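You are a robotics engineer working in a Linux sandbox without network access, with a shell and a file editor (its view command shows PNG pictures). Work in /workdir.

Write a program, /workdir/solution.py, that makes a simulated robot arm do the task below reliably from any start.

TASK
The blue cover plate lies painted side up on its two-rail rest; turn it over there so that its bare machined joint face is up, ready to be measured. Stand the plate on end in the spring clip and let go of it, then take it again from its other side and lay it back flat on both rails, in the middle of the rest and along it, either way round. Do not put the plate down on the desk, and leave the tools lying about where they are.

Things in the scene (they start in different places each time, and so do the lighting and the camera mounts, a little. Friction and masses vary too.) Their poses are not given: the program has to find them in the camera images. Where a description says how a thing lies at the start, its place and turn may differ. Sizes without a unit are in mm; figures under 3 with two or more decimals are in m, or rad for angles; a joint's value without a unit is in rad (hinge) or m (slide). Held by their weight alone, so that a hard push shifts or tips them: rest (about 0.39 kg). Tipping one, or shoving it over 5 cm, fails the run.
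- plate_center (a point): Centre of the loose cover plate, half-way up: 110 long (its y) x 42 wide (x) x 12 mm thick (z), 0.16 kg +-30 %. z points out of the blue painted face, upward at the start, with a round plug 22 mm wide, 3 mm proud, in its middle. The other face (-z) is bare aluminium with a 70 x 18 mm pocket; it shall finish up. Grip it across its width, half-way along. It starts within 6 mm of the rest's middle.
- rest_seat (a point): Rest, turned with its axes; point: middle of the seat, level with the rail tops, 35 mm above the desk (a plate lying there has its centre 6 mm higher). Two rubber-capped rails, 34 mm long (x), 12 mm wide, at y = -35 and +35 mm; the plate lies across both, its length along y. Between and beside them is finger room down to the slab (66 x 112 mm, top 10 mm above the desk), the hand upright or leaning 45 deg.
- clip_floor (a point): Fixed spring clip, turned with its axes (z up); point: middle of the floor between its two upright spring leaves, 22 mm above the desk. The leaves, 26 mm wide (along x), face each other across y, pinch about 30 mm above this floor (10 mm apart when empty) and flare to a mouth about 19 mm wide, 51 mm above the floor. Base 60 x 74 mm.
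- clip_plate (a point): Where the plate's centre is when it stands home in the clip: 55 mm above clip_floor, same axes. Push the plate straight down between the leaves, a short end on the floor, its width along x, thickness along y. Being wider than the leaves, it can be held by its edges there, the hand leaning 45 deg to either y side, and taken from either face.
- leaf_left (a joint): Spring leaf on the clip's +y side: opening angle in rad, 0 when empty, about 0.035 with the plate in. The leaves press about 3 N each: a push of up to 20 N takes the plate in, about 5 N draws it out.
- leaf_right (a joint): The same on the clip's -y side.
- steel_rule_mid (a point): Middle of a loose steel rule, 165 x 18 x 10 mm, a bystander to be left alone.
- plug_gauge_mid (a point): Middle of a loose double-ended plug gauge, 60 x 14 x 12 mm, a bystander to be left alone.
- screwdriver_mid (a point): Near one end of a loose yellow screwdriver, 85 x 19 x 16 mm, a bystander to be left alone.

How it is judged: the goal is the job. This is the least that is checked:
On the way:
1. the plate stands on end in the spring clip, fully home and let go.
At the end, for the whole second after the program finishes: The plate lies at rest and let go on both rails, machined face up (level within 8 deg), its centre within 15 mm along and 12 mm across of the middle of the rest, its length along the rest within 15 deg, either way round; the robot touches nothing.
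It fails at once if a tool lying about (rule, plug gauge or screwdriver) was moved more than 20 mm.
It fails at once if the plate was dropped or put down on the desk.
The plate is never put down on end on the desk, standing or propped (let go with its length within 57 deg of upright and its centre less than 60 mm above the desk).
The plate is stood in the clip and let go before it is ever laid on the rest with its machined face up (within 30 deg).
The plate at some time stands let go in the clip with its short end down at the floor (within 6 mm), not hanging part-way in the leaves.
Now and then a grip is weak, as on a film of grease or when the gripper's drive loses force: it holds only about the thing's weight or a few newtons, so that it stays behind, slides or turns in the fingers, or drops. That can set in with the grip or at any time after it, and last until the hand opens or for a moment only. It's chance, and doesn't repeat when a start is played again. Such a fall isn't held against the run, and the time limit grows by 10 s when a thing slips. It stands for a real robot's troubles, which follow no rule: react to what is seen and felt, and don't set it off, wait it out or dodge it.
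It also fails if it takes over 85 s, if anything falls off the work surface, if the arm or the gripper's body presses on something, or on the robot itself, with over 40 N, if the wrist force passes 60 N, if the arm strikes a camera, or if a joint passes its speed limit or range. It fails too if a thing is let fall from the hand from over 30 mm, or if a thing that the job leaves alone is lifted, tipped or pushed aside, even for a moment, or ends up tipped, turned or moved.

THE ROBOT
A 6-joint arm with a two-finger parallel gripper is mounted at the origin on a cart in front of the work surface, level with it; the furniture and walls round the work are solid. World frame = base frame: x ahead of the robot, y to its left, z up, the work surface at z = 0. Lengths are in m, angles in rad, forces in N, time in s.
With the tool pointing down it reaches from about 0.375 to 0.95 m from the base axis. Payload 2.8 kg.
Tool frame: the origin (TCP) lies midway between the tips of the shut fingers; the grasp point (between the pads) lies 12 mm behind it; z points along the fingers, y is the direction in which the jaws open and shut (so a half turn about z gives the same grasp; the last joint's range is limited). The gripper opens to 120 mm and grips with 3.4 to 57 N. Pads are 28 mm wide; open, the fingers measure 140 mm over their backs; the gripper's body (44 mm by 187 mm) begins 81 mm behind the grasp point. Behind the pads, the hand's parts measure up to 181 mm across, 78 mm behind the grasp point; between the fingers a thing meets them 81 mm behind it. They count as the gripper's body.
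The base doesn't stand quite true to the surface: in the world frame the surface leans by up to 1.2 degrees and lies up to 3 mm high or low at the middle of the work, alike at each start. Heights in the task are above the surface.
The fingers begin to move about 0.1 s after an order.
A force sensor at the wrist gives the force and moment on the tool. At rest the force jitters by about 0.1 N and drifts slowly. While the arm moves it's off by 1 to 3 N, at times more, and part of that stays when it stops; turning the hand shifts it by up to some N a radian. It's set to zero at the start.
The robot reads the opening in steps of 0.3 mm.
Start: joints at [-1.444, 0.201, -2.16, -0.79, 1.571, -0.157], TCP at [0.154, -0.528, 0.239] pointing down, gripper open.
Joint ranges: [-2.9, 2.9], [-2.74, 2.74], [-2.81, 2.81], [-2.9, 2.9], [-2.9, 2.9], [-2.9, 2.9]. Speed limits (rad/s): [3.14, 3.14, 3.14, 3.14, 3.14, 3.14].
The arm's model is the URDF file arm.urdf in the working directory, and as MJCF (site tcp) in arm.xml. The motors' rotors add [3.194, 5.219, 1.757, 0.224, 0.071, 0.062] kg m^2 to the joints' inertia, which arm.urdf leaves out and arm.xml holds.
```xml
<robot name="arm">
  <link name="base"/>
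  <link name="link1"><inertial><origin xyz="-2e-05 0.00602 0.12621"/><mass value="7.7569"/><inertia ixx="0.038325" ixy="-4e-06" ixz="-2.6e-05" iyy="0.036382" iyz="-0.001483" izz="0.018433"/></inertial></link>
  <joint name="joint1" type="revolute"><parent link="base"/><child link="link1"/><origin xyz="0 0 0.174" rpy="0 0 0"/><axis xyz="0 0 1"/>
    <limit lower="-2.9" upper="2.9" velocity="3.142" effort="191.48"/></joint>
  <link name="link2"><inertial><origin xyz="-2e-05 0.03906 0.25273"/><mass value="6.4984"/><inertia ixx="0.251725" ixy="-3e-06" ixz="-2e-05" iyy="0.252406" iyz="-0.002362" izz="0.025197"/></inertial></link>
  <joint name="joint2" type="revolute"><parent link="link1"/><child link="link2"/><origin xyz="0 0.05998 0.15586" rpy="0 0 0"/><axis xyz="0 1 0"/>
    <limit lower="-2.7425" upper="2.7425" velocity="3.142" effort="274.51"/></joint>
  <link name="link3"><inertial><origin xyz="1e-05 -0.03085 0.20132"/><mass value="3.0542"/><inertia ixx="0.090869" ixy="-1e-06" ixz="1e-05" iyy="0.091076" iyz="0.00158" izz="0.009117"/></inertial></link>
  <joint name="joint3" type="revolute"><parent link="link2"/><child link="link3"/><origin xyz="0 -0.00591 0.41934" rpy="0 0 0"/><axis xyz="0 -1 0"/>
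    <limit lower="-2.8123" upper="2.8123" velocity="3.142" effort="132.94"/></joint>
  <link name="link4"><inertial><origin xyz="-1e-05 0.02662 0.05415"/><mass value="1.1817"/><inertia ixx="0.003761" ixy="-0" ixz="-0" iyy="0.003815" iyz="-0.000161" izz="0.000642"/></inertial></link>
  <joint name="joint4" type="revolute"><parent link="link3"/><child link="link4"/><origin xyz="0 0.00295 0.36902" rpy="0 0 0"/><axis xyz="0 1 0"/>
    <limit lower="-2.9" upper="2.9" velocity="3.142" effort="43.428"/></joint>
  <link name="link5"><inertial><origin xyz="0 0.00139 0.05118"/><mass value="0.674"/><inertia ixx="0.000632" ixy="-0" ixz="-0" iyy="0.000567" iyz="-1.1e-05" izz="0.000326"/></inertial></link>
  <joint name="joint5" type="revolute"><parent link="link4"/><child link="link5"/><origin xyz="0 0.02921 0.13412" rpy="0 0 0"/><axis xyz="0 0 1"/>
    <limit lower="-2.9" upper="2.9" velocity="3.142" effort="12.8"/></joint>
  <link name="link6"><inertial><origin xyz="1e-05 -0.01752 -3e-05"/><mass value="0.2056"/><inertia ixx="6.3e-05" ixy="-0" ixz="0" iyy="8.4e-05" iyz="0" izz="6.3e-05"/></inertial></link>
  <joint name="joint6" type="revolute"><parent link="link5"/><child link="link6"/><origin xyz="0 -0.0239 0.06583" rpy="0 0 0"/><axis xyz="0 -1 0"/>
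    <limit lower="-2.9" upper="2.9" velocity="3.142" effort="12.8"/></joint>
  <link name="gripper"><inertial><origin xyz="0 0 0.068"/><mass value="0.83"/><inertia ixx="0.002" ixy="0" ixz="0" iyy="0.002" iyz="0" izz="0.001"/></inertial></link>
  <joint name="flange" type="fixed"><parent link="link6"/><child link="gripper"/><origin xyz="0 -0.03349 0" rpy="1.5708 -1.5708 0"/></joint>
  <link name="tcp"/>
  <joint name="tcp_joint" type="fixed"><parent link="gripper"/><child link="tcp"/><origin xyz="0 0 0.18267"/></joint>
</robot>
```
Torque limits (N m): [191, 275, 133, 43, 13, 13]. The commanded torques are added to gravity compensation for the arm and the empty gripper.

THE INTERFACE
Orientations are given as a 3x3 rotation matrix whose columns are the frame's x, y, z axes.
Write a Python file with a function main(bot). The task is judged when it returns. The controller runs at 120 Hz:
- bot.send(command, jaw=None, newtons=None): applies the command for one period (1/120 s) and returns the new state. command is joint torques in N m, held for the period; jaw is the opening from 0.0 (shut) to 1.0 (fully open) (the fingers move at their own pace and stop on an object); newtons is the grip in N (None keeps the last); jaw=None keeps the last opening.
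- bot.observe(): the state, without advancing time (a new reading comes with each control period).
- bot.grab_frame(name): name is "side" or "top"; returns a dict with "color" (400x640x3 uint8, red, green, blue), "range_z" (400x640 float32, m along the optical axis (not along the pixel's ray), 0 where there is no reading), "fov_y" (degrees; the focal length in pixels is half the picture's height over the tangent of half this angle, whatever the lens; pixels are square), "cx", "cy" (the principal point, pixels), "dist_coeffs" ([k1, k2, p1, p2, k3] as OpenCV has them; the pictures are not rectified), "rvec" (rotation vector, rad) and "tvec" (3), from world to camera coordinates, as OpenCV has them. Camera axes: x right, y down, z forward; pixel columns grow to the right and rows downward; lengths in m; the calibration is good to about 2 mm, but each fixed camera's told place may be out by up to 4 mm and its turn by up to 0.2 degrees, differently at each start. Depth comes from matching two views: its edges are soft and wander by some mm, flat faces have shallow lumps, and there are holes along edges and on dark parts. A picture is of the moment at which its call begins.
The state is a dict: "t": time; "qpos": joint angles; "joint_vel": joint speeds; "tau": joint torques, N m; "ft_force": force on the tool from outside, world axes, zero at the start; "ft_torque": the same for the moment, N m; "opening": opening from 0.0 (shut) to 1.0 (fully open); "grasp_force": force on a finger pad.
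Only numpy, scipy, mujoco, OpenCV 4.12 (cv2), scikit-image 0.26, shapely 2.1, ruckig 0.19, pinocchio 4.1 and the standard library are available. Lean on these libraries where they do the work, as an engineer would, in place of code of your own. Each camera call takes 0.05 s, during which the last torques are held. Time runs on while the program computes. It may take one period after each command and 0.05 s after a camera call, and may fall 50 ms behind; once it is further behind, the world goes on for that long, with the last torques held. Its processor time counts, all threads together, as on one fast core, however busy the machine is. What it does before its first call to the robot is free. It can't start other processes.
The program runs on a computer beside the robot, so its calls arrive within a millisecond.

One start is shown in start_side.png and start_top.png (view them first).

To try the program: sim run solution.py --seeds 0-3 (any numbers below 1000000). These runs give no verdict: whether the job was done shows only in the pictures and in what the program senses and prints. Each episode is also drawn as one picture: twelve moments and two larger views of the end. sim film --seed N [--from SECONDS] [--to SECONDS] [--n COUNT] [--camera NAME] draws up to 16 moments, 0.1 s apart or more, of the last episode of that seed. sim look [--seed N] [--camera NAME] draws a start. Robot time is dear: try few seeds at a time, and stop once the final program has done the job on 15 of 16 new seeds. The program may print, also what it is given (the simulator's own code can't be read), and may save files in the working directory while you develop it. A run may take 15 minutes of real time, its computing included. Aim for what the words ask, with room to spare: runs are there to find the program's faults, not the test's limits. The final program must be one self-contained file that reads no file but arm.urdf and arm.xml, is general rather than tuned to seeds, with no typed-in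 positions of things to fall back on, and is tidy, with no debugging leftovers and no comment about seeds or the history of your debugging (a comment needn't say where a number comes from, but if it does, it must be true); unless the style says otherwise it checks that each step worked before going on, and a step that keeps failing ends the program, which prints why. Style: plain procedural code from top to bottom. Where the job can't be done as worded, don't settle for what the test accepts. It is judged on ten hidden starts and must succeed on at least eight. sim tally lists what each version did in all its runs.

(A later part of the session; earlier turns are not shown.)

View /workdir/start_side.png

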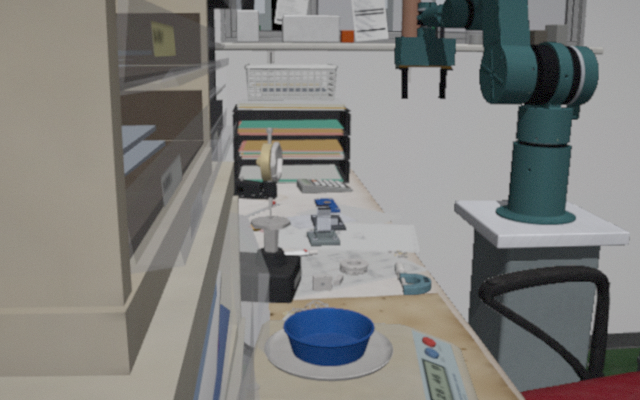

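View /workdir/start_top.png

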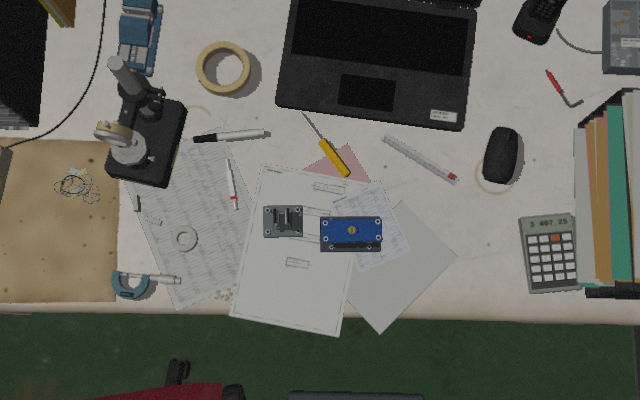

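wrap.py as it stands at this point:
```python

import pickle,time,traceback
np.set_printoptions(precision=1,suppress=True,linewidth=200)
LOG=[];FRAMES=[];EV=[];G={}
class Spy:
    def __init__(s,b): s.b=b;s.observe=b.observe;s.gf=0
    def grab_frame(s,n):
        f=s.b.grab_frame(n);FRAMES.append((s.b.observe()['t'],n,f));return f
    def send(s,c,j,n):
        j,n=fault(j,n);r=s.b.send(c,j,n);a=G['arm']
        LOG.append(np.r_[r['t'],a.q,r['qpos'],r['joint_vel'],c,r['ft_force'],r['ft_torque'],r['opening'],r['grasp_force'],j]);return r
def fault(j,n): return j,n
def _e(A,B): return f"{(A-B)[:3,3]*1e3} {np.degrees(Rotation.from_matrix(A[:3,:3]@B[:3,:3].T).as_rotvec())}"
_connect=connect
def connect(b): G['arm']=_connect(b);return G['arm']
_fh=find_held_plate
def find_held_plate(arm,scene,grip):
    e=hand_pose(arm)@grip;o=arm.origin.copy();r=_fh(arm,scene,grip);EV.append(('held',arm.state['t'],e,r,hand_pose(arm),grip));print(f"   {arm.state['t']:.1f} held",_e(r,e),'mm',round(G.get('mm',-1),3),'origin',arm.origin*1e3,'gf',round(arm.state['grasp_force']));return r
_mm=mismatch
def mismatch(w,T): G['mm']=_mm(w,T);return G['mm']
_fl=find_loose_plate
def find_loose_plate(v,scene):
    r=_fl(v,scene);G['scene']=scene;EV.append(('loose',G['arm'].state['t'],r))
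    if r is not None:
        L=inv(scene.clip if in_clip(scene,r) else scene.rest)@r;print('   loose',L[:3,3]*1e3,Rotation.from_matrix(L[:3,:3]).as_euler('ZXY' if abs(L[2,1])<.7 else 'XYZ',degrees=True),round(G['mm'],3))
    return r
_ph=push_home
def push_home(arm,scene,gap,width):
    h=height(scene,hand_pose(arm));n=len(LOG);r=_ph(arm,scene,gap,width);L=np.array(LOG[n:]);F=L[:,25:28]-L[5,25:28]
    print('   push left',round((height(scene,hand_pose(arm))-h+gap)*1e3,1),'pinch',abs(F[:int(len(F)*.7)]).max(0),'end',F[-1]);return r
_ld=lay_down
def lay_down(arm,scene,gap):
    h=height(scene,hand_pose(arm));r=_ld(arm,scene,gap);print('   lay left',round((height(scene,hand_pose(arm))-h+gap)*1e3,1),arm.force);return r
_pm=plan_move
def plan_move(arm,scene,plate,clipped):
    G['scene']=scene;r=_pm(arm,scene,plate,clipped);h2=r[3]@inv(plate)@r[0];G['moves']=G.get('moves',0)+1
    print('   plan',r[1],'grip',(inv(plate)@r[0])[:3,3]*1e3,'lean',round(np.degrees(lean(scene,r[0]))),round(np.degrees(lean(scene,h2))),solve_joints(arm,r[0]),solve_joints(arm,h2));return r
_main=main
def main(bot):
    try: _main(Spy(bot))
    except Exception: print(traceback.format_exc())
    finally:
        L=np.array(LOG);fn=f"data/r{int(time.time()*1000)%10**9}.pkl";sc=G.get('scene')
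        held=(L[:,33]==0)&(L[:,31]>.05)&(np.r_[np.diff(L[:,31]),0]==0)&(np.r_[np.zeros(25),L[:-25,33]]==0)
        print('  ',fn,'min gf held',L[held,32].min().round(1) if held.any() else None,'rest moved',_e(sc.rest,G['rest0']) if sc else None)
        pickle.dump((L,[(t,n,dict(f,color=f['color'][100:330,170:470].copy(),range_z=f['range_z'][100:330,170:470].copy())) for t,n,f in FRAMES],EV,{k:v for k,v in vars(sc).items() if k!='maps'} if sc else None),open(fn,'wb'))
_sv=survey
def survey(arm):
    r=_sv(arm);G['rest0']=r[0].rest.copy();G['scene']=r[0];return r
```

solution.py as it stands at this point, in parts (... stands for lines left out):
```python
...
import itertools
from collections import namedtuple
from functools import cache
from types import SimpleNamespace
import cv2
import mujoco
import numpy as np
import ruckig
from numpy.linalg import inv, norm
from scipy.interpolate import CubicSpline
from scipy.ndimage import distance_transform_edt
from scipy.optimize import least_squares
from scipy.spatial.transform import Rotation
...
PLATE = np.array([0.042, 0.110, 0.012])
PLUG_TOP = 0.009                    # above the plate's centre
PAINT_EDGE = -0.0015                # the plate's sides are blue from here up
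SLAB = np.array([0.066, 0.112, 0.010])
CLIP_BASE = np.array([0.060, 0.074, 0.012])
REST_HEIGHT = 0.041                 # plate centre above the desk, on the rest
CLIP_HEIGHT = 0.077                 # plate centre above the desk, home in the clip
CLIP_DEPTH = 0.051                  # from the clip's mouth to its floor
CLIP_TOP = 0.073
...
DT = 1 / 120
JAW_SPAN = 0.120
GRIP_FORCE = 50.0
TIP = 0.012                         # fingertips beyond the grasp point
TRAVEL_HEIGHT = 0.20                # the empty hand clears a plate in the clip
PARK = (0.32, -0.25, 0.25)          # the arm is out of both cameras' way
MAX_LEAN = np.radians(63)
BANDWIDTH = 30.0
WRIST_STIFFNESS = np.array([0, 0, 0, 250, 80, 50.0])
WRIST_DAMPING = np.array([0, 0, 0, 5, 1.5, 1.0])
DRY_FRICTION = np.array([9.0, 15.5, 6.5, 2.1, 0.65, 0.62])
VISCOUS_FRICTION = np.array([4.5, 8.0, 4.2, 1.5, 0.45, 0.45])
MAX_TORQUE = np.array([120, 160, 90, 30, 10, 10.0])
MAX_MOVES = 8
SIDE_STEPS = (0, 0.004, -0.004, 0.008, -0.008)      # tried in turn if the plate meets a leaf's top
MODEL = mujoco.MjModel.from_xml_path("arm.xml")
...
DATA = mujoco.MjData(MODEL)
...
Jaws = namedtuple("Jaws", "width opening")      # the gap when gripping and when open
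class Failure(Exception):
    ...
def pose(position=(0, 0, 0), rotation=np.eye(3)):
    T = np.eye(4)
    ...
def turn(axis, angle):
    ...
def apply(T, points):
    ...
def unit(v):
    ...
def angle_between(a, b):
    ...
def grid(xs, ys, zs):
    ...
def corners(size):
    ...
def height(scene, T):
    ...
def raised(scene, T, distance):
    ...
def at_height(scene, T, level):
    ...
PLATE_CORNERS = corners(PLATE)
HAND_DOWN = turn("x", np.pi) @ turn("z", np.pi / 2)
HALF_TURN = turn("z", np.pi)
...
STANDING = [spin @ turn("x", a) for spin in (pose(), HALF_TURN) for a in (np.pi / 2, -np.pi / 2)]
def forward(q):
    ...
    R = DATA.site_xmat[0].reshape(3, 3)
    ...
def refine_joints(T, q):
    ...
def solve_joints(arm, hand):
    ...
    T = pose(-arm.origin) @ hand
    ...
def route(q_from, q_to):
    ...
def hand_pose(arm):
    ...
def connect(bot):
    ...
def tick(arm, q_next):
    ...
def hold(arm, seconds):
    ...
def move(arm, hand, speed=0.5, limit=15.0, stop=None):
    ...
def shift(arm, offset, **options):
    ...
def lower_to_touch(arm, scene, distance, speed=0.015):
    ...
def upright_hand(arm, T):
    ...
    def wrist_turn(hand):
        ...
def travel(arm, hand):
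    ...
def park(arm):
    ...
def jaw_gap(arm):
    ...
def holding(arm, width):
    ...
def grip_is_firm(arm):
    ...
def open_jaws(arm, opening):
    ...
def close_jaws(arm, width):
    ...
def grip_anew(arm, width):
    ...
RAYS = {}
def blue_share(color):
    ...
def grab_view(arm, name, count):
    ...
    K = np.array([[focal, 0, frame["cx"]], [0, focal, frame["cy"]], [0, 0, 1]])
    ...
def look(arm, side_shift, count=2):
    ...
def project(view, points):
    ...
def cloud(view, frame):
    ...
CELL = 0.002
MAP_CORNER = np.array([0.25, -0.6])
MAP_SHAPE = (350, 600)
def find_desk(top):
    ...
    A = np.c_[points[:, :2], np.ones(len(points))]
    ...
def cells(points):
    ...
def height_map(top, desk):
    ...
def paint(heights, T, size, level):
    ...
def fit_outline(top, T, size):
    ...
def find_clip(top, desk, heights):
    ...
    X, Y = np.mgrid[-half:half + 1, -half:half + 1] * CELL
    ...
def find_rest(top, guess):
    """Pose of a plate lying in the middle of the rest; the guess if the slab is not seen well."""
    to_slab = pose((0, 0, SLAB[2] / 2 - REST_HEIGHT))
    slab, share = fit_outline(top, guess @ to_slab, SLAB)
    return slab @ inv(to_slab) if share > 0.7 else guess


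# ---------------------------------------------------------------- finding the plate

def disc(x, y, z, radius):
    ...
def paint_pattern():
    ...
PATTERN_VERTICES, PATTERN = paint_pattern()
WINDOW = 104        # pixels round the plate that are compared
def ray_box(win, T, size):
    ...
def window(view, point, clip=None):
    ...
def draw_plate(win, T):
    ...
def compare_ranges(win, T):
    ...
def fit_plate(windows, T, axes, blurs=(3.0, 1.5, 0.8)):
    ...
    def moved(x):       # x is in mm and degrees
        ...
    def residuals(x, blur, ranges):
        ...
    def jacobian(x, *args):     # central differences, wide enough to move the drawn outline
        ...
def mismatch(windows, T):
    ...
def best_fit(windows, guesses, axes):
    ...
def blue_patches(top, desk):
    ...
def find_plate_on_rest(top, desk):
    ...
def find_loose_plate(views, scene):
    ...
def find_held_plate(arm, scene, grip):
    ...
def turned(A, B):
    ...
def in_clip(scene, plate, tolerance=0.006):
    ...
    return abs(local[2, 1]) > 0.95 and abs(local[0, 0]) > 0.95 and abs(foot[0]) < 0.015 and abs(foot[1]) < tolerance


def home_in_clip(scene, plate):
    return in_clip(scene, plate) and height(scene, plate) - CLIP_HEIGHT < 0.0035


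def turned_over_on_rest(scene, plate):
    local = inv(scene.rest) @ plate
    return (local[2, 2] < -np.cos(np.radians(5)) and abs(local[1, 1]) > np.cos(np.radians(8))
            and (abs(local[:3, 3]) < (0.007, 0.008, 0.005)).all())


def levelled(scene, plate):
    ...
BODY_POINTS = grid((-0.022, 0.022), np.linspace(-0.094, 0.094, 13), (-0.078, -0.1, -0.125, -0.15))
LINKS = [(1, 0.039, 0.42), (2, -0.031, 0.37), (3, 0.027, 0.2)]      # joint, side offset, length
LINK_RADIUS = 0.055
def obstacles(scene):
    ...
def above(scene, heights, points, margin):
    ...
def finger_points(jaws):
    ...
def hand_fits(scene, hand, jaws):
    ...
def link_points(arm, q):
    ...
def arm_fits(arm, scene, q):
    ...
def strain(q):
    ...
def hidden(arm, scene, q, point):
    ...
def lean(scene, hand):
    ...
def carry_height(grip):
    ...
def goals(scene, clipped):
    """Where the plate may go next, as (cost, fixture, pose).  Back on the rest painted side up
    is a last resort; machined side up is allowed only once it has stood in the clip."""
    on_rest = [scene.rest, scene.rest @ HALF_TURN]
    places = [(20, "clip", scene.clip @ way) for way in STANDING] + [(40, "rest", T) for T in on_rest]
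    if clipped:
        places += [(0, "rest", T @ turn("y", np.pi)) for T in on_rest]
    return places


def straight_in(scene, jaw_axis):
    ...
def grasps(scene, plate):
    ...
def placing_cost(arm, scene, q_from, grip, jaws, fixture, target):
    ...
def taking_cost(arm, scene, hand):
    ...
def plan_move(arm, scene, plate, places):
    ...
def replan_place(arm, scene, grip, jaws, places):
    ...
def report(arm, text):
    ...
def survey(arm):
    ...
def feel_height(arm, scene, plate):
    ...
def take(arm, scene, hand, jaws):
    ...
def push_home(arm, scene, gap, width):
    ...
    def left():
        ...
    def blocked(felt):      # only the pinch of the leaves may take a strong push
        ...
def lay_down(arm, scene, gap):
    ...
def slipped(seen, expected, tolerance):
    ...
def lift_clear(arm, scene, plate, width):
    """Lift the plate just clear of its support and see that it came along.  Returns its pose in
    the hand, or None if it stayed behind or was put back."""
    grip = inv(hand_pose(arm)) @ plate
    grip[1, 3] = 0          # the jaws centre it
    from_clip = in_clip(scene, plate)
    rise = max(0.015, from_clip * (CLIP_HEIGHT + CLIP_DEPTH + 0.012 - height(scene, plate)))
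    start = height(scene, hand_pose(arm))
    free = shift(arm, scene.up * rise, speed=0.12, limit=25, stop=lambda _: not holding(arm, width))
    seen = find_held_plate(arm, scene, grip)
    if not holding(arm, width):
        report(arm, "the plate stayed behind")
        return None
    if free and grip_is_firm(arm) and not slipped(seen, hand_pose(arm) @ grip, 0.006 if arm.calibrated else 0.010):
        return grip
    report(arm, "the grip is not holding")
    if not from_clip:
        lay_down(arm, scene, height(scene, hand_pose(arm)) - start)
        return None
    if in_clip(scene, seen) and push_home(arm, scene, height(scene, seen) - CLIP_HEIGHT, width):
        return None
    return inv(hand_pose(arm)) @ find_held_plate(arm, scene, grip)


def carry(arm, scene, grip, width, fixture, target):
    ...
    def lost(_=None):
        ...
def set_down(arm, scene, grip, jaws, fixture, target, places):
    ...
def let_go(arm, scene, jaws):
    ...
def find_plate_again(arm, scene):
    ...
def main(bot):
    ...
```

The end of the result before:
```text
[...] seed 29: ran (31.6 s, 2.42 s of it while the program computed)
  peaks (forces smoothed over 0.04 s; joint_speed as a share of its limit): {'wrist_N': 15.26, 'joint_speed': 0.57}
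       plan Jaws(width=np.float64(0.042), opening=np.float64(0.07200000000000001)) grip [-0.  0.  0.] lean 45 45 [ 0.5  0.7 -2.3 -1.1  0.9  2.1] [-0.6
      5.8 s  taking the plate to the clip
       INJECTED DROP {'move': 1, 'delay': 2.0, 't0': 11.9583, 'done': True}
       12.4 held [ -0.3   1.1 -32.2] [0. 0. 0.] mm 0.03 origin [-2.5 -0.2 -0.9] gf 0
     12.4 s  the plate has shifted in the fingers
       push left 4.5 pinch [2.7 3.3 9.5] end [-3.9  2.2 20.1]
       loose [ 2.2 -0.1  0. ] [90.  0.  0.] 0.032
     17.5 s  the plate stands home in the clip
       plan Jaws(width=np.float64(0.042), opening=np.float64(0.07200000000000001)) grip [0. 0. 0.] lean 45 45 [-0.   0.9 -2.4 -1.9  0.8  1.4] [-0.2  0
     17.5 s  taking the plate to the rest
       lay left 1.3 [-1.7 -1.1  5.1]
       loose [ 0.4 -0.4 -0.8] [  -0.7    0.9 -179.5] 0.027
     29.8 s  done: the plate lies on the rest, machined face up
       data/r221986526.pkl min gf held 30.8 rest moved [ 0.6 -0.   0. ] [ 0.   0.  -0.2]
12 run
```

```bash
cd /workdir; ls -t pics | head -3; cp $(ls -t pics/film_*_27.png | head -1) c.png; python - <<'E'
import pickle,glob,numpy as np
np.set_printoptions(precision=0,suppress=True,linewidth=200)
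for fn in sorted(glob.glob('data/r*.pkl')):
    L=pickle.load(open(fn,'rb'))[0]
    held=(L[:,33]==0)&(L[:,31]>.3)&(np.r_[np.ones(25),L[:-25,33]]==0)&(L[:,32]<45)
    i=np.flatnonzero(held)
    if len(i):
        for g in np.split(i,np.flatnonzero(np.diff(i)>10)+1): print(fn,round(L[g[0],0],2),round(L[g[-1],0],2),L[g[0]-3:g[-1]+4:max(1,len(g)//15),32])
E
```

View /workdir/c.png

```text
film_66_29.png
film_66_28.png
film_66_27.png
data/r221345605.pkl 1.87 2.08 [0. 0. 0. 0. 0. 0. 0. 0. 0. 0. 0. 0. 0. 0. 0. 0. 0. 0. 0. 0. 0. 0. 0. 0. 0. 0. 0. 0. 0. 0. 0. 0. 0.]
data/r221345605.pkl 24.57 25.57 [49. 27. 25. 24. 24. 24. 24. 24. 24. 24. 24. 24. 24. 24. 24. 24.]
data/r221572118.pkl 2.13 2.35 [0. 0. 0. 0. 0. 0. 0. 0. 0. 0. 0. 0. 0. 0. 0. 0. 0. 0. 0. 0. 0. 0. 0. 0. 0. 0. 0. 0. 0. 0. 0. 0. 0.]
data/r221572118.pkl 21.52 21.54 [50. 50. 50. 37. 28. 21. 16. 12. 10.  8.]
data/r221573613.pkl 2.05 2.27 [0. 0. 0. 0. 0. 0. 0. 0. 0. 0. 0. 0. 0. 0. 0. 0. 0. 0. 0. 0. 0. 0. 0. 0. 0. 0. 0. 0. 0. 0. 0. 0. 0.]
data/r221573967.pkl 2.15 2.37 [0. 0. 0. 0. 0. 0. 0. 0. 0. 0. 0. 0. 0. 0. 0. 0. 0. 0. 0. 0. 0. 0. 0. 0. 0. 0. 0. 0. 0. 0. 0. 0. 0.]
data/r221576388.pkl 2.12 2.33 [0. 0. 0. 0. 0. 0. 0. 0. 0. 0. 0. 0. 0. 0. 0. 0. 0. 0. 0. 0. 0. 0. 0. 0. 0. 0. 0. 0. 0. 0. 0. 0. 0.]
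data/r221610309.pkl 2.11 2.33 [0. 0. 0. 0. 0. 0. 0. 0. 0. 0. 0. 0. 0. 0. 0. 0. 0. 0. 0. 0. 0. 0. 0. 0. 0. 0. 0. 0. 0. 0. 0. 0. 0.]
data/r221610660.pkl 2.06 2.28 [0. 0. 0. 0. 0. 0. 0. 0. 0. 0. 0. 0. 0. 0. 0. 0. 0. 0. 0. 0. 0. 0. 0. 0. 0. 0. 0. 0. 0. 0. 0. 0. 0.]
data/r221615141.pkl 2.14 2.36 [0. 0. 0. 0. 0. 0. 0. 0. 0. 0. 0. 0. 0. 0. 0. 0. 0. 0. 0. 0. 0. 0. 0. 0. 0. 0. 0. 0. 0. 0. 0. 0. 0.]
data/r221617631.pkl 2.15 2.37 [0. 0. 0. 0. 0. 0. 0. 0. 0. 0. 0. 0. 0. 0. 0. 0. 0. 0. 0. 0. 0. 0. 0. 0. 0. 0. 0. 0. 0. 0. 0. 0. 0.]
data/r221641974.pkl 2.0 2.22 [0. 0. 0. 0. 0. 0. 0. 0. 0. 0. 0. 0. 0. 0. 0. 0. 0. 0. 0. 0. 0. 0. 0. 0. 0. 0. 0. 0. 0. 0. 0. 0. 0.]
data/r221653415.pkl 2.18 2.4 [0. 0. 0. 0. 0. 0. 0. 0. 0. 0. 0. 0. 0. 0. 0. 0. 0. 0. 0. 0. 0. 0. 0. 0. 0. 0. 0. 0. 0. 0. 0. 0. 0.]
data/r221654350.pkl 1.98 2.2 [0. 0. 0. 0. 0. 0. 0. 0. 0. 0. 0. 0. 0. 0. 0. 0. 0. 0. 0. 0. 0. 0. 0. 0. 0. 0. 0. 0. 0. 0. 0. 0. 0.]
data/r221656432.pkl 2.18 2.4 [0. 0. 0. 0. 0. 0. 0. 0. 0. 0. 0. 0. 0. 0. 0. 0. 0. 0. 0. 0. 0. 0. 0. 0. 0. 0. 0. 0. 0. 0. 0. 0. 0.]
data/r221864066.pkl 2.17 2.39 [0. 0. 0. 0. 0. 0. 0. 0. 0. 0. 0. 0. 0. 0. 0. 0. 0. 0. 0. 0. 0. 0. 0. 0. 0. 0. 0. 0. 0. 0. 0. 0. 0.]
data/r221872214.pkl 2.15 2.37 [0. 0. 0. 0. 0. 0. 0. 0. 0. 0. 0. 0. 0. 0. 0. 0. 0. 0. 0. 0. 0. 0. 0. 0. 0. 0. 0. 0. 0. 0. 0. 0. 0.]
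data/r221872214.pkl 9.97 11.2 [50. 30. 27. 27. 27. 27. 27. 27. 27. 27. 27. 27. 27. 27. 27. 27. 27. 27.]
data/r221875378.pkl 2.18 2.4 [0. 0. 0. 0. 0. 0. 0. 0. 0. 0. 0. 0. 0. 0. 0. 0. 0. 0. 0. 0. 0. 0. 0. 0. 0. 0. 0. 0. 0. 0. 0. 0. 0.]
data/r221883384.pkl 2.12 2.34 [0. 0. 0. 0. 0. 0. 0. 0. 0. 0. 0. 0. 0. 0. 0. 0. 0. 0. 0. 0. 0. 0. 0. 0. 0. 0. 0. 0. 0. 0. 0. 0. 0.]
data/r221925899.pkl 2.13 2.35 [0. 0. 0. 0. 0. 0. 0. 0. 0. 0. 0. 0. 0. 0. 0. 0. 0. 0. 0. 0. 0. 0. 0. 0. 0. 0. 0. 0. 0. 0. 0. 0. 0.]
data/r221928295.pkl 2.05 2.27 [0. 0. 0. 0. 0. 0. 0. 0. 0. 0. 0. 0. 0. 0. 0. 0. 0. 0. 0. 0. 0. 0. 0. 0. 0. 0. 0. 0. 0. 0. 0. 0. 0.]
data/r221944684.pkl 2.04 2.26 [0. 0. 0. 0. 0. 0. 0. 0. 0. 0. 0. 0. 0. 0. 0. 0. 0. 0. 0. 0. 0. 0. 0. 0. 0. 0. 0. 0. 0. 0. 0. 0. 0.]
data/r221945546.pkl 2.08 2.29 [0. 0. 0. 0. 0. 0. 0. 0. 0. 0. 0. 0. 0. 0. 0. 0. 0. 0. 0. 0. 0. 0. 0. 0. 0. 0. 0. 0. 0. 0. 0. 0. 0.]
data/r221978976.pkl 2.01 2.22 [0. 0. 0. 0. 0. 0. 0. 0. 0. 0. 0. 0. 0. 0. 0. 0. 0. 0. 0. 0. 0. 0. 0. 0. 0. 0. 0. 0. 0. 0. 0. 0. 0.]
data/r221986526.pkl 2.12 2.33 [0. 0. 0. 0. 0. 0. 0. 0. 0. 0. 0. 0. 0. 0. 0. 0. 0. 0. 0. 0. 0. 0. 0. 0. 0. 0. 0. 0. 0. 0. 0. 0. 0.]
data/r221986526.pkl 10.13 11.97 [50. 31. 31. 31. 31. 31. 31. 31. 31. 31. 31. 31. 31. 31. 31. 31. 31.]
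data/r221997370.pkl 2.08 2.3 [0. 0. 0. 0. 0. 0. 0. 0. 0. 0. 0. 0. 0. 0. 0. 0. 0. 0. 0. 0. 0. 0. 0. 0. 0. 0. 0. 0. 0. 0. 0. 0. 0.]
data/r222015517.pkl 2.15 2.37 [0. 0. 0. 0. 0. 0. 0. 0. 0. 0. 0. 0. 0. 0. 0. 0. 0. 0. 0. 0. 0. 0. 0. 0. 0. 0. 0. 0. 0. 0. 0. 0. 0.]
```

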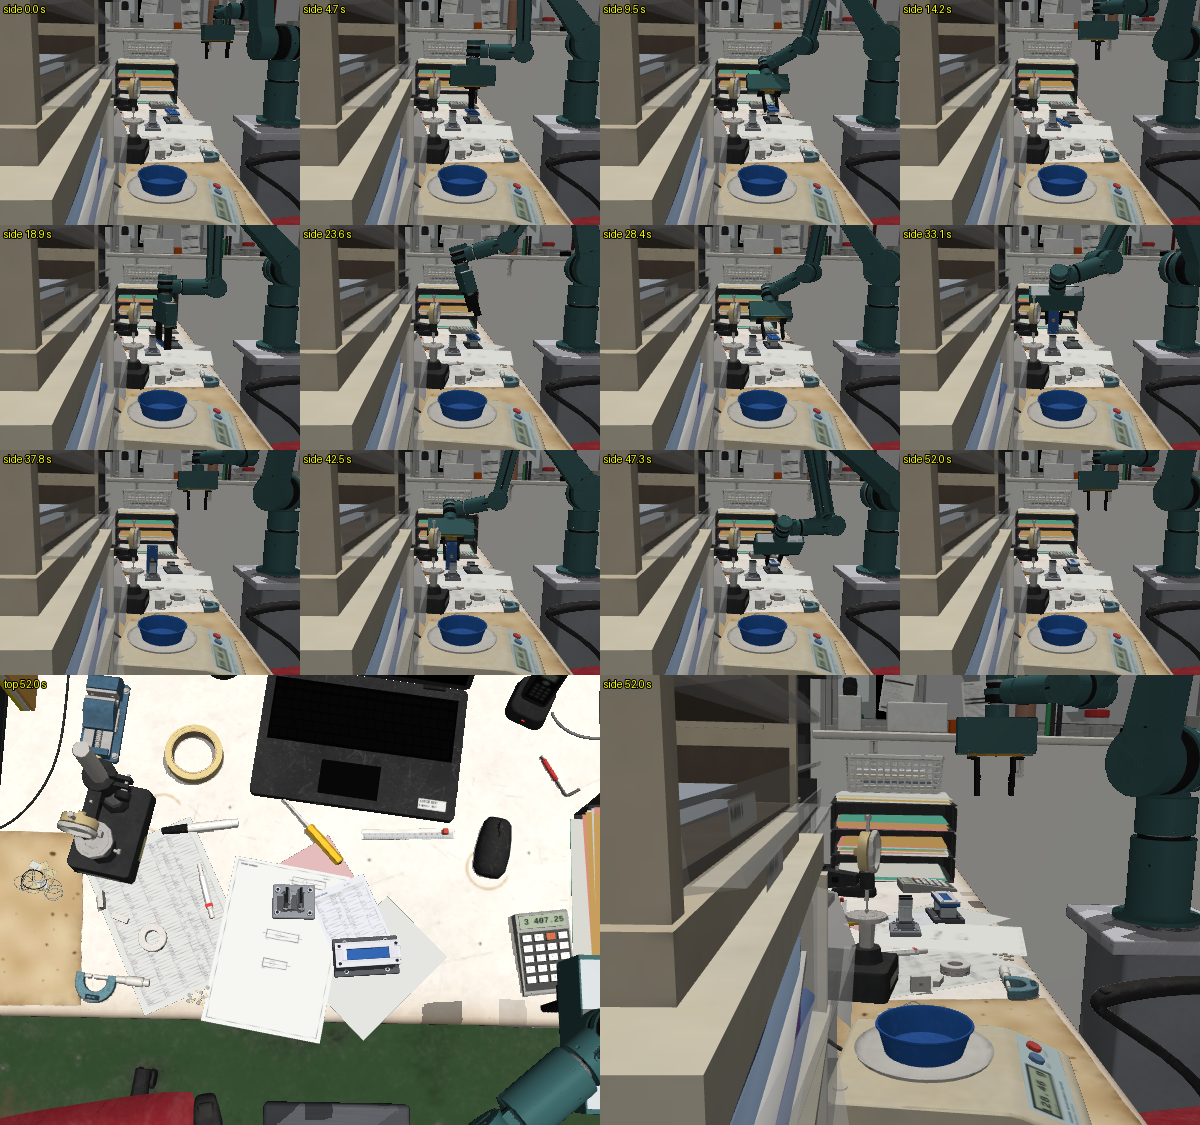

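```bash
cd /workdir; python - <<'E'
s=open('solution.py').read()
def rep(a,b):
    global s
    assert s.count(a)==1,a
    s=s.replace(a,b)
rep('''    slab, share = fit_outline(top, guess @ to_slab, SLAB)
    return slab @ inv(to_slab) if share > 0.7 else guess
''','''    slab, share = fit_outline(top, guess @ to_slab, SLAB)
    if share < 0.7:         # a falling plate may have shoved it
        starts = grid((-0.014, 0, 0.014), (-0.014, 0, 0.014), (-0.2, 0, 0.2))
        fits = (fit_outline(top, guess @ pose((x, y, 0)) @ turn("z", yaw) @ to_slab, SLAB) for x, y, yaw in starts)
        slab, share = max(fits, key=lambda fit: fit[1])
    return slab @ inv(to_slab) if share >= 0.7 else guess
''')
rep('''    if not from_clip:
        lay_down(arm, scene, height(scene, hand_pose(arm)) - start)
        return None
    if in_clip(scene, seen) and push_home(arm, scene, height(scene, seen) - CLIP_HEIGHT, width):
        return None
''','''    if on_rest(scene, plate):
        lay_down(arm, scene, height(scene, hand_pose(arm)) - start)
        return None
    if in_clip(scene, seen) and push_home(arm, scene, height(scene, seen) - CLIP_HEIGHT, width):
        return None
''')
rep('''    the hand, or None if it stayed behind or was put back."""''','''    the hand, or None if it stayed behind or was put back (on the rest or in the clip, never on the desk)."""''')
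rep('''def turned_over_on_rest''','''def on_rest(scene, plate):
    return (abs((inv(scene.rest) @ plate)[:3, 3]) < (0.014, 0.018, 0.005)).all()


def turned_over_on_rest''')
rep('''    on_rest = [scene.rest, scene.rest @ HALF_TURN]
    places = [(20, "clip", scene.clip @ way) for way in STANDING] + [(40, "rest", T) for T in on_rest]
    if clipped:
        places += [(0, "rest", T @ turn("y", np.pi)) for T in on_rest]''','''    lying = [scene.rest, scene.rest @ HALF_TURN]
    places = [(20, "clip", scene.clip @ way) for way in STANDING] + [(40, "rest", T) for T in lying]
    if clipped:
        places += [(0, "rest", T @ turn("y", np.pi)) for T in lying]''')
open('solution.py','w').write(s)
w=open('wrap.py').read()
w=w.replace("print('   plan',r[1],","print('   plan',np.array(r[1])*1e3,").replace("r['grasp_force'],j]);return r","r['grasp_force'],j]);return spoof(r)").replace("def fault(j,n): return j,n","def fault(j,n): return j,n\ndef spoof(r): return r")
open('wrap.py','w').write(w)
E
cat > f_weak.py <<'E'

_rng=np.random.default_rng()
F=dict(move=int(_rng.choice([1,1,2])),delay=round(_rng.uniform(0.1,2.0),2),grease=bool(_rng.random()<.6),t0=None,state=0)
def fault(j,n):
    a=G['arm'];t=a.state['t']
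    if F['t0'] is None and G.get('moves')==F['move'] and j==0 and a.state['grasp_force']>40: F['t0']=t+.25+F['delay']*(.5 if F['move']==2 else 1)
    if F['state']==0 and F['t0'] and t>F['t0']: F['state']=1;print('   INJECTED WEAK',F)
    if F['state']==1:
        if j>0: F['state']=2
        else: return j,3.4
    return j,n
def spoof(r):
    return dict(r,grasp_force=50.) if F['state']==1 and F['grease'] else r
E
cat solution.py wrap.py f_weak.py > devw.py; rm data/r22[12]*; sim run devw.py --seeds 15,30-36 > out.txt; grep -v "plan\|drawn\|printed" out.txt | cut -c1-130
```

```text
seed 15: ran (33.38 s, 2.41 s of it while the program computed)
  peaks (forces smoothed over 0.04 s; joint_speed as a share of its limit): {'wrist_N': 30.71, 'joint_speed': 0.57}
      6.0 s  taking the plate to the clip
       10.2 held [-2.2  0.   0.1] [ 0.  0. -0.] mm 0.011 origin [-2.2  0.1  5.3] gf 50
       INJECTED WEAK {'move': 1, 'delay': 1.4, 'grease': True, 't0': 11.0417, 'state': 1}
       12.8 held [ 0.   3.2 -1.2] [0. 0. 0.] mm 0.034 origin [-1.8  0.2  5.3] gf 3
     15.6 s  the fingers slid down the plate: gripping anew
       push left -8.5 pinch [2.7 1.9 8.1] end [-7.3 -0.9 33.1]
       loose [1.2 0.5 0. ] [90.  0.  0.] 0.064
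     19.1 s  the plate stands home in the clip
     19.1 s  taking the plate to the rest
       24.3 held [0.6 0.2 0.7] [0. 0. 0.] mm 0.025 origin [-1.4  3.2  5.3] gf 50
       27.0 held [-0.4 -0.8  0. ] [ 0. -0. -0.] mm 0.011 origin [-2.   3.2  5.3] gf 50
       lay left 0.1 [-0.9 -1.5  3.7]
       loose [ 0.8 -0.8 -1. ] [-179.6   -0.5  179.7] 0.02
     31.5 s  done: the plate lies on the rest, machined face up
       data/r222130407.pkl min gf held 3.4 rest moved [ 0.5 -0.2  0. ] [ 0.   0.  -0.2]
seed 30: ran (41.66 s, 3.08 s of it while the program computed)
  peaks (forces smoothed over 0.04 s; joint_speed as a share of its limit): {'wrist_N': 25.67, 'joint_speed': 0.57}
      5.4 s  taking the plate to the clip
       9.5 held [-3.9 -1.3  0.4] [ 0. -0.  0.] mm 0.004 origin [-3.9 -1.  -4. ] gf 18
      9.5 s  the grip is not holding
       lay left -4.2 [-2.2  0.9  4.5]
       loose [-2.9 -2.9 -0.3] [ 3.2  0.4 -1. ] 0.004
     13.9 s  taking the plate to the clip
       19.0 held [-0.1  0.2  0.4] [0. 0. 0.] mm 0.012 origin [-3.7 -0.9 -4. ] gf 50
       INJECTED WEAK {'move': 2, 'delay': 1.97, 'grease': False, 't0': 19.3517, 'state': 1}
       21.4 held [ 1.  -1.4  1. ] [0. 0. 0.] mm 0.025 origin [-2.5 -1.  -4. ] gf 3
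     24.2 s  the fingers slid down the plate: gripping anew
       push left -8.8 pinch [ 2.2  2.7 10.2] end [-5.   6.7 28.5]
       loose [ 1.5 -1.6  1.3] [-90.   0.   0.] 0.022
     28.0 s  the plate stands home in the clip
     28.0 s  taking the plate to the rest
       33.1 held [0.1 0.1 1.2] [-0.  -0.1 -0. ] mm 0.033 origin [-2.8 -2.3 -4. ] gf 50
       35.6 held [-0.6 -0.7  2.2] [-0. -0.  0.] mm 0.013 origin [-3.6 -2.5 -4. ] gf 50
       lay left 3.6 [-1.8  1.4  3.9]
       loose [ 0.5 -1.  -0.3] [ -0.1   0.6 178.3] 0.022
     39.9 s  done: the plate lies on the rest, machined face up
       data/r222144501.pkl min gf held 3.4 rest moved [0.9 0.3 0. ] [-0.  -0.   0.9]
seed 31: ran (44.7 s, 3.27 s of it while the program computed)
  peaks (forces smoothed over 0.04 s; joint_speed as a share of its limit): {'wrist_N': 26.66, 'joint_speed': 0.57}
      5.8 s  taking the plate to the clip
       10.0 held [3.4 0.6 0.5] [0. 0. 0.] mm 0.009 origin [3.5 0.5 5.7] gf 50
       12.4 held [-0.9  0.8  2.3] [-0.  0. -0.] mm 0.028 origin [2.8 0.6 5.7] gf 50
       push left -0.4 pinch [ 3.4  1.1 11.5] end [-4.9  1.1 17.6]
       loose [ 1.6 -0.1  0. ] [-90.   0.   0.] 0.044
     18.1 s  the plate stands home in the clip
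     18.1 s  taking the plate to the rest
       INJECTED WEAK {'move': 2, 'delay': 0.61, 'grease': True, 't0': 22.9133, 'state': 1}
       23.6 held [-0.  -0.4  0.1] [ 0. -0.  0.] mm 0.026 origin [2.7 1.4 5.7] gf 3
     23.6 s  the grip is not holding
     26.2 s  the fingers slid down the plate: gripping anew
       push left -7.8 pinch [2.5 2.4 9.8] end [-5.5 -7.3 29.6]
       loose [ 3.7 -0.3  0. ] [-90.   0.   0.] 0.037
     30.3 s  the plate stands home in the clip
     30.3 s  taking the plate to the rest
       35.8 held [ 0.4 -0.   0.2] [ 0. -0.  0.] mm 0.027 origin [3.1 1.4 5.7] gf 50
       38.5 held [ 0.5 -0.1  0.1] [-0. -0.  0.] mm 0.019 origin [3.3 1.5 5.7] gf 50
       lay left 0.0 [-2.   2.   4.4]
       loose [ 0.8 -0.5 -2.1] [  -0.3   -0.3 -179.4] 0.034
     42.8 s  done: the plate lies on the rest, machined face up
       data/r222148045.pkl min gf held 3.4 rest moved [3.5 1.1 0.1] [-0.  -0.   0.2]
seed 32: ran (40.14 s, 3.24 s of it while the program computed)
  peaks (forces smoothed over 0.04 s; joint_speed as a share of its limit): {'wrist_N': 14.92, 'joint_speed': 0.56}
      5.8 s  taking the plate to the clip
       10.0 held [ 0.1 -0.3 -0.4] [0. 0. 0.] mm 0.013 origin [ 0.1 -0.   5.6] gf 50
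       INJECTED WEAK {'move': 1, 'delay': 0.56, 'grease': True, 't0': 9.985000000000001, 'state': 1}
     10.8 s  the plate fell out of the fingers
       loose [ 2.6 -0.3 -0.5] [4.8 0.1 0.6] 0.005
     12.9 s  taking the plate to the clip
       17.8 held [0.2 0.2 0.5] [0.1 0.2 0. ] mm 0.014 origin [2.3 0.3 5.7] gf 50
       20.2 held [-2.9  6.1  9.9] [-0. -0.  0.] mm 0.038 origin [ 0.9 -0.   5.7] gf 50
       push left 1.4 pinch [2.2 1.6 8.5] end [-3.8  1.6 19.6]
       loose [ 2.1 -0.3 -0. ] [-90.   0.   0.] 0.012
     26.0 s  the plate stands home in the clip
     26.0 s  taking the plate to the rest
       31.4 held [-0.2 -0.1  0.4] [ 0. -0. -0.] mm 0.021 origin [-1.1  6.4  5.7] gf 50
       34.0 held [1.1 0.3 1.4] [-0. -0.  0.] mm 0.016 origin [-0.3  6.4  5.7] gf 50
       lay left 0.9 [-1.4  1.7  4.7]
       loose [ 0.8 -0.5 -1.7] [   0.2    1.3 -176.8] 0.023
     38.2 s  done: the plate lies on the rest, machined face up
       data/r222156782.pkl min gf held 3.4 rest moved [0.7 0.4 0. ] [-0.  -0.   0.2]
seed 33: ran (33.07 s, 2.37 s of it while the program computed)
  peaks (forces smoothed over 0.04 s; joint_speed as a share of its limit): {'wrist_N': 28.2, 'joint_speed': 0.57}
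      5.5 s  taking the plate to the clip
       9.6 held [-0.1  0.3  0.4] [0. 0. 0.] mm 0.006 origin [ 0.3 -0.  -0.9] gf 50
       INJECTED WEAK {'move': 1, 'delay': 0.7, 'grease': True, 't0': 9.658299999999999, 'state': 1}
       12.0 held [0.5 0.5 1.8] [-0. -0. -0.] mm 0.019 origin [ 0.7  0.1 -0.9] gf 3
     14.9 s  the fingers slid down the plate: gripping anew
       push left -8.8 pinch [2.5 1.7 8.4] end [-6.   2.4 30.4]
       loose [1.5 0.6 0.7] [-90.   0.   0.] 0.019
     18.9 s  the plate stands home in the clip
     18.9 s  taking the plate to the rest
       24.3 held [-0.2  0.1  1.4] [ 0. -0. -0.] mm 0.019 origin [ 0.3  0.5 -0.9] gf 50
       26.9 held [ 0.3 -0.8  1.1] [-0.  -0.1  0. ] mm 0.005 origin [ 0.3  0.5 -0.9] gf 50
       lay left 0.6 [-1.2  1.2  4.1]
       loose [ 1.1 -0.5 -1.4] [ -0.    1.4 178.7] 0.019
     31.2 s  done: the plate lies on the rest, machined face up
       data/r222173364.pkl min gf held 3.4 rest moved [0.8 0.3 0. ] [ 0.   0.  -0.6]
seed 34: ran (32.23 s, 2.3 s of it while the program computed)
  peaks (forces smoothed over 0.04 s; joint_speed as a share of its limit): {'wrist_N': 15.2, 'joint_speed': 0.57}
      6.0 s  taking the plate to the clip
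       10.1 held [-4.5 -0.8  0.4] [-0.   0.1  0. ] mm 0.006 origin [-4.  -1.   1.8] gf 50
       12.6 held [ 0.7 -2.8  4.3] [-0. -0. -0.] mm 0.095 origin [-4.5 -1.2  1.8] gf 50
       push left -0.6 pinch [ 2.5  2.6 10.8] end [-3.5  0.4 19.4]
       loose [ 0.5 -0.1  0.5] [90.  0.  0.] 0.15
     17.9 s  the plate stands home in the clip
     17.9 s  taking the plate to the rest
       23.2 held [0.1 0.  0. ] [-0. -0. -0.] mm 0.052 origin [-3.4 -3.8  1.8] gf 50
       INJECTED WEAK {'move': 2, 'delay': 1.9, 'grease': False, 't0': 23.1417, 'state': 1}
       25.9 held [-0.1 -0.2  1.1] [ 0. -0. -0.] mm 0.024 origin [-3.7 -3.8  1.8] gf 3
       lay left 0.5 [-0.6 -0.9  3.2]
       loose [ 0.8  0.3 -0.3] [ -2.1   0.7 179.8] 0.035
     30.5 s  done: the plate lies on the rest, machined face up
       data/r222189081.pkl min gf held 3.4 rest moved [ 0.8 -0.2  0. ] [ 0.   0.  -0.1]
seed 35: ran (33.97 s, 2.33 s of it while the program computed)
  peaks (forces smoothed over 0.04 s; joint_speed as a share of its limit): {'wrist_N': 24.78, 'joint_speed': 0.57}
      5.4 s  taking the plate to the clip
       9.8 held [-1.2 -0.5  0.2] [0. 0. 0.] mm 0.007 origin [-1.  -0.5  1.5] gf 50
       INJECTED WEAK {'move': 1, 'delay': 0.7, 'grease': True, 't0': 9.941699999999999, 'state': 1}
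       12.5 held [-0.4  1.   2.5] [-0.  0. -0.] mm 0.02 origin [-0.9 -0.4  1.5] gf 3
     15.5 s  the fingers slid down the plate: gripping anew
       push left -11.2 pinch [2.3 2.1 8.8] end [-8.1  5.8 26.8]
       loose [ 0.8 -3.4 -0. ] [-90.   0.   0.] 0.026
     19.5 s  the plate stands home in the clip
     19.5 s  taking the plate to the rest
       24.9 held [-0.6  0.   1. ] [ 0. -0. -0.] mm 0.021 origin [-2.   0.4  1.5] gf 50
       28.0 held [0.4 0.6 0.2] [-0. -0. -0.] mm 0.058 origin [-2.   0.4  1.5] gf 50
       lay left 3.5 [-1.   2.9  4. ]
       loose [ 0.  -0.8 -1. ] [  0.5  -0.  178.3] 0.027
     32.1 s  done: the plate lies on the rest, machined face up
       data/r222188455.pkl min gf held 3.4 rest moved [ 0.2 -0.1  0. ] [-0.  -0.   0.1]
seed 36: ran (34.24 s, 2.3 s of it while the program computed)
  peaks (forces smoothed over 0.04 s; joint_speed as a share of its limit): {'wrist_N': 29.36, 'joint_speed': 0.57}
      5.8 s  taking the plate to the clip
       10.0 held [-5.  -0.6 -0. ] [-0.   0.1 -0. ] mm 0.012 origin [-4.6 -0.6  0.2] gf 50
       INJECTED WEAK {'move': 1, 'delay': 1.96, 'grease': True, 't0': 11.36, 'state': 1}
       12.4 held [ 0.4 -1.4  1.5] [0. 0. 0.] mm 0.085 origin [-4.6 -0.6  0.2] gf 3
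     15.3 s  the fingers slid down the plate: gripping anew
       push left -30.8 pinch [2.9 2.  8.9] end [-3.6 -7.3 30.7]
       loose [ 0.4 -2.   0.6] [90.  0.  0.] 0.14
     19.9 s  the plate stands home in the clip
     19.9 s  taking the plate to the rest
       25.2 held [-0.7  0.4  1.1] [0. 0. 0.] mm 0.063 origin [-4.6 -2.2  0.2] gf 50
       28.0 held [ 0.5 -0.8  3.4] [ 0. -0. -0.] mm 0.017 origin [-4.3 -2.1  0.2] gf 50
       lay left 2.5 [-1.7 -1.2  5.7]
       loose [ 0.5  0.5 -0.5] [ -1.5   1.4 179.4] 0.035
     32.5 s  done: the plate lies on the rest, machined face up
       data/r222198578.pkl min gf held 3.4 rest moved [0.5 0.2 0. ] [ 0.  0. -0.]
8 run
```

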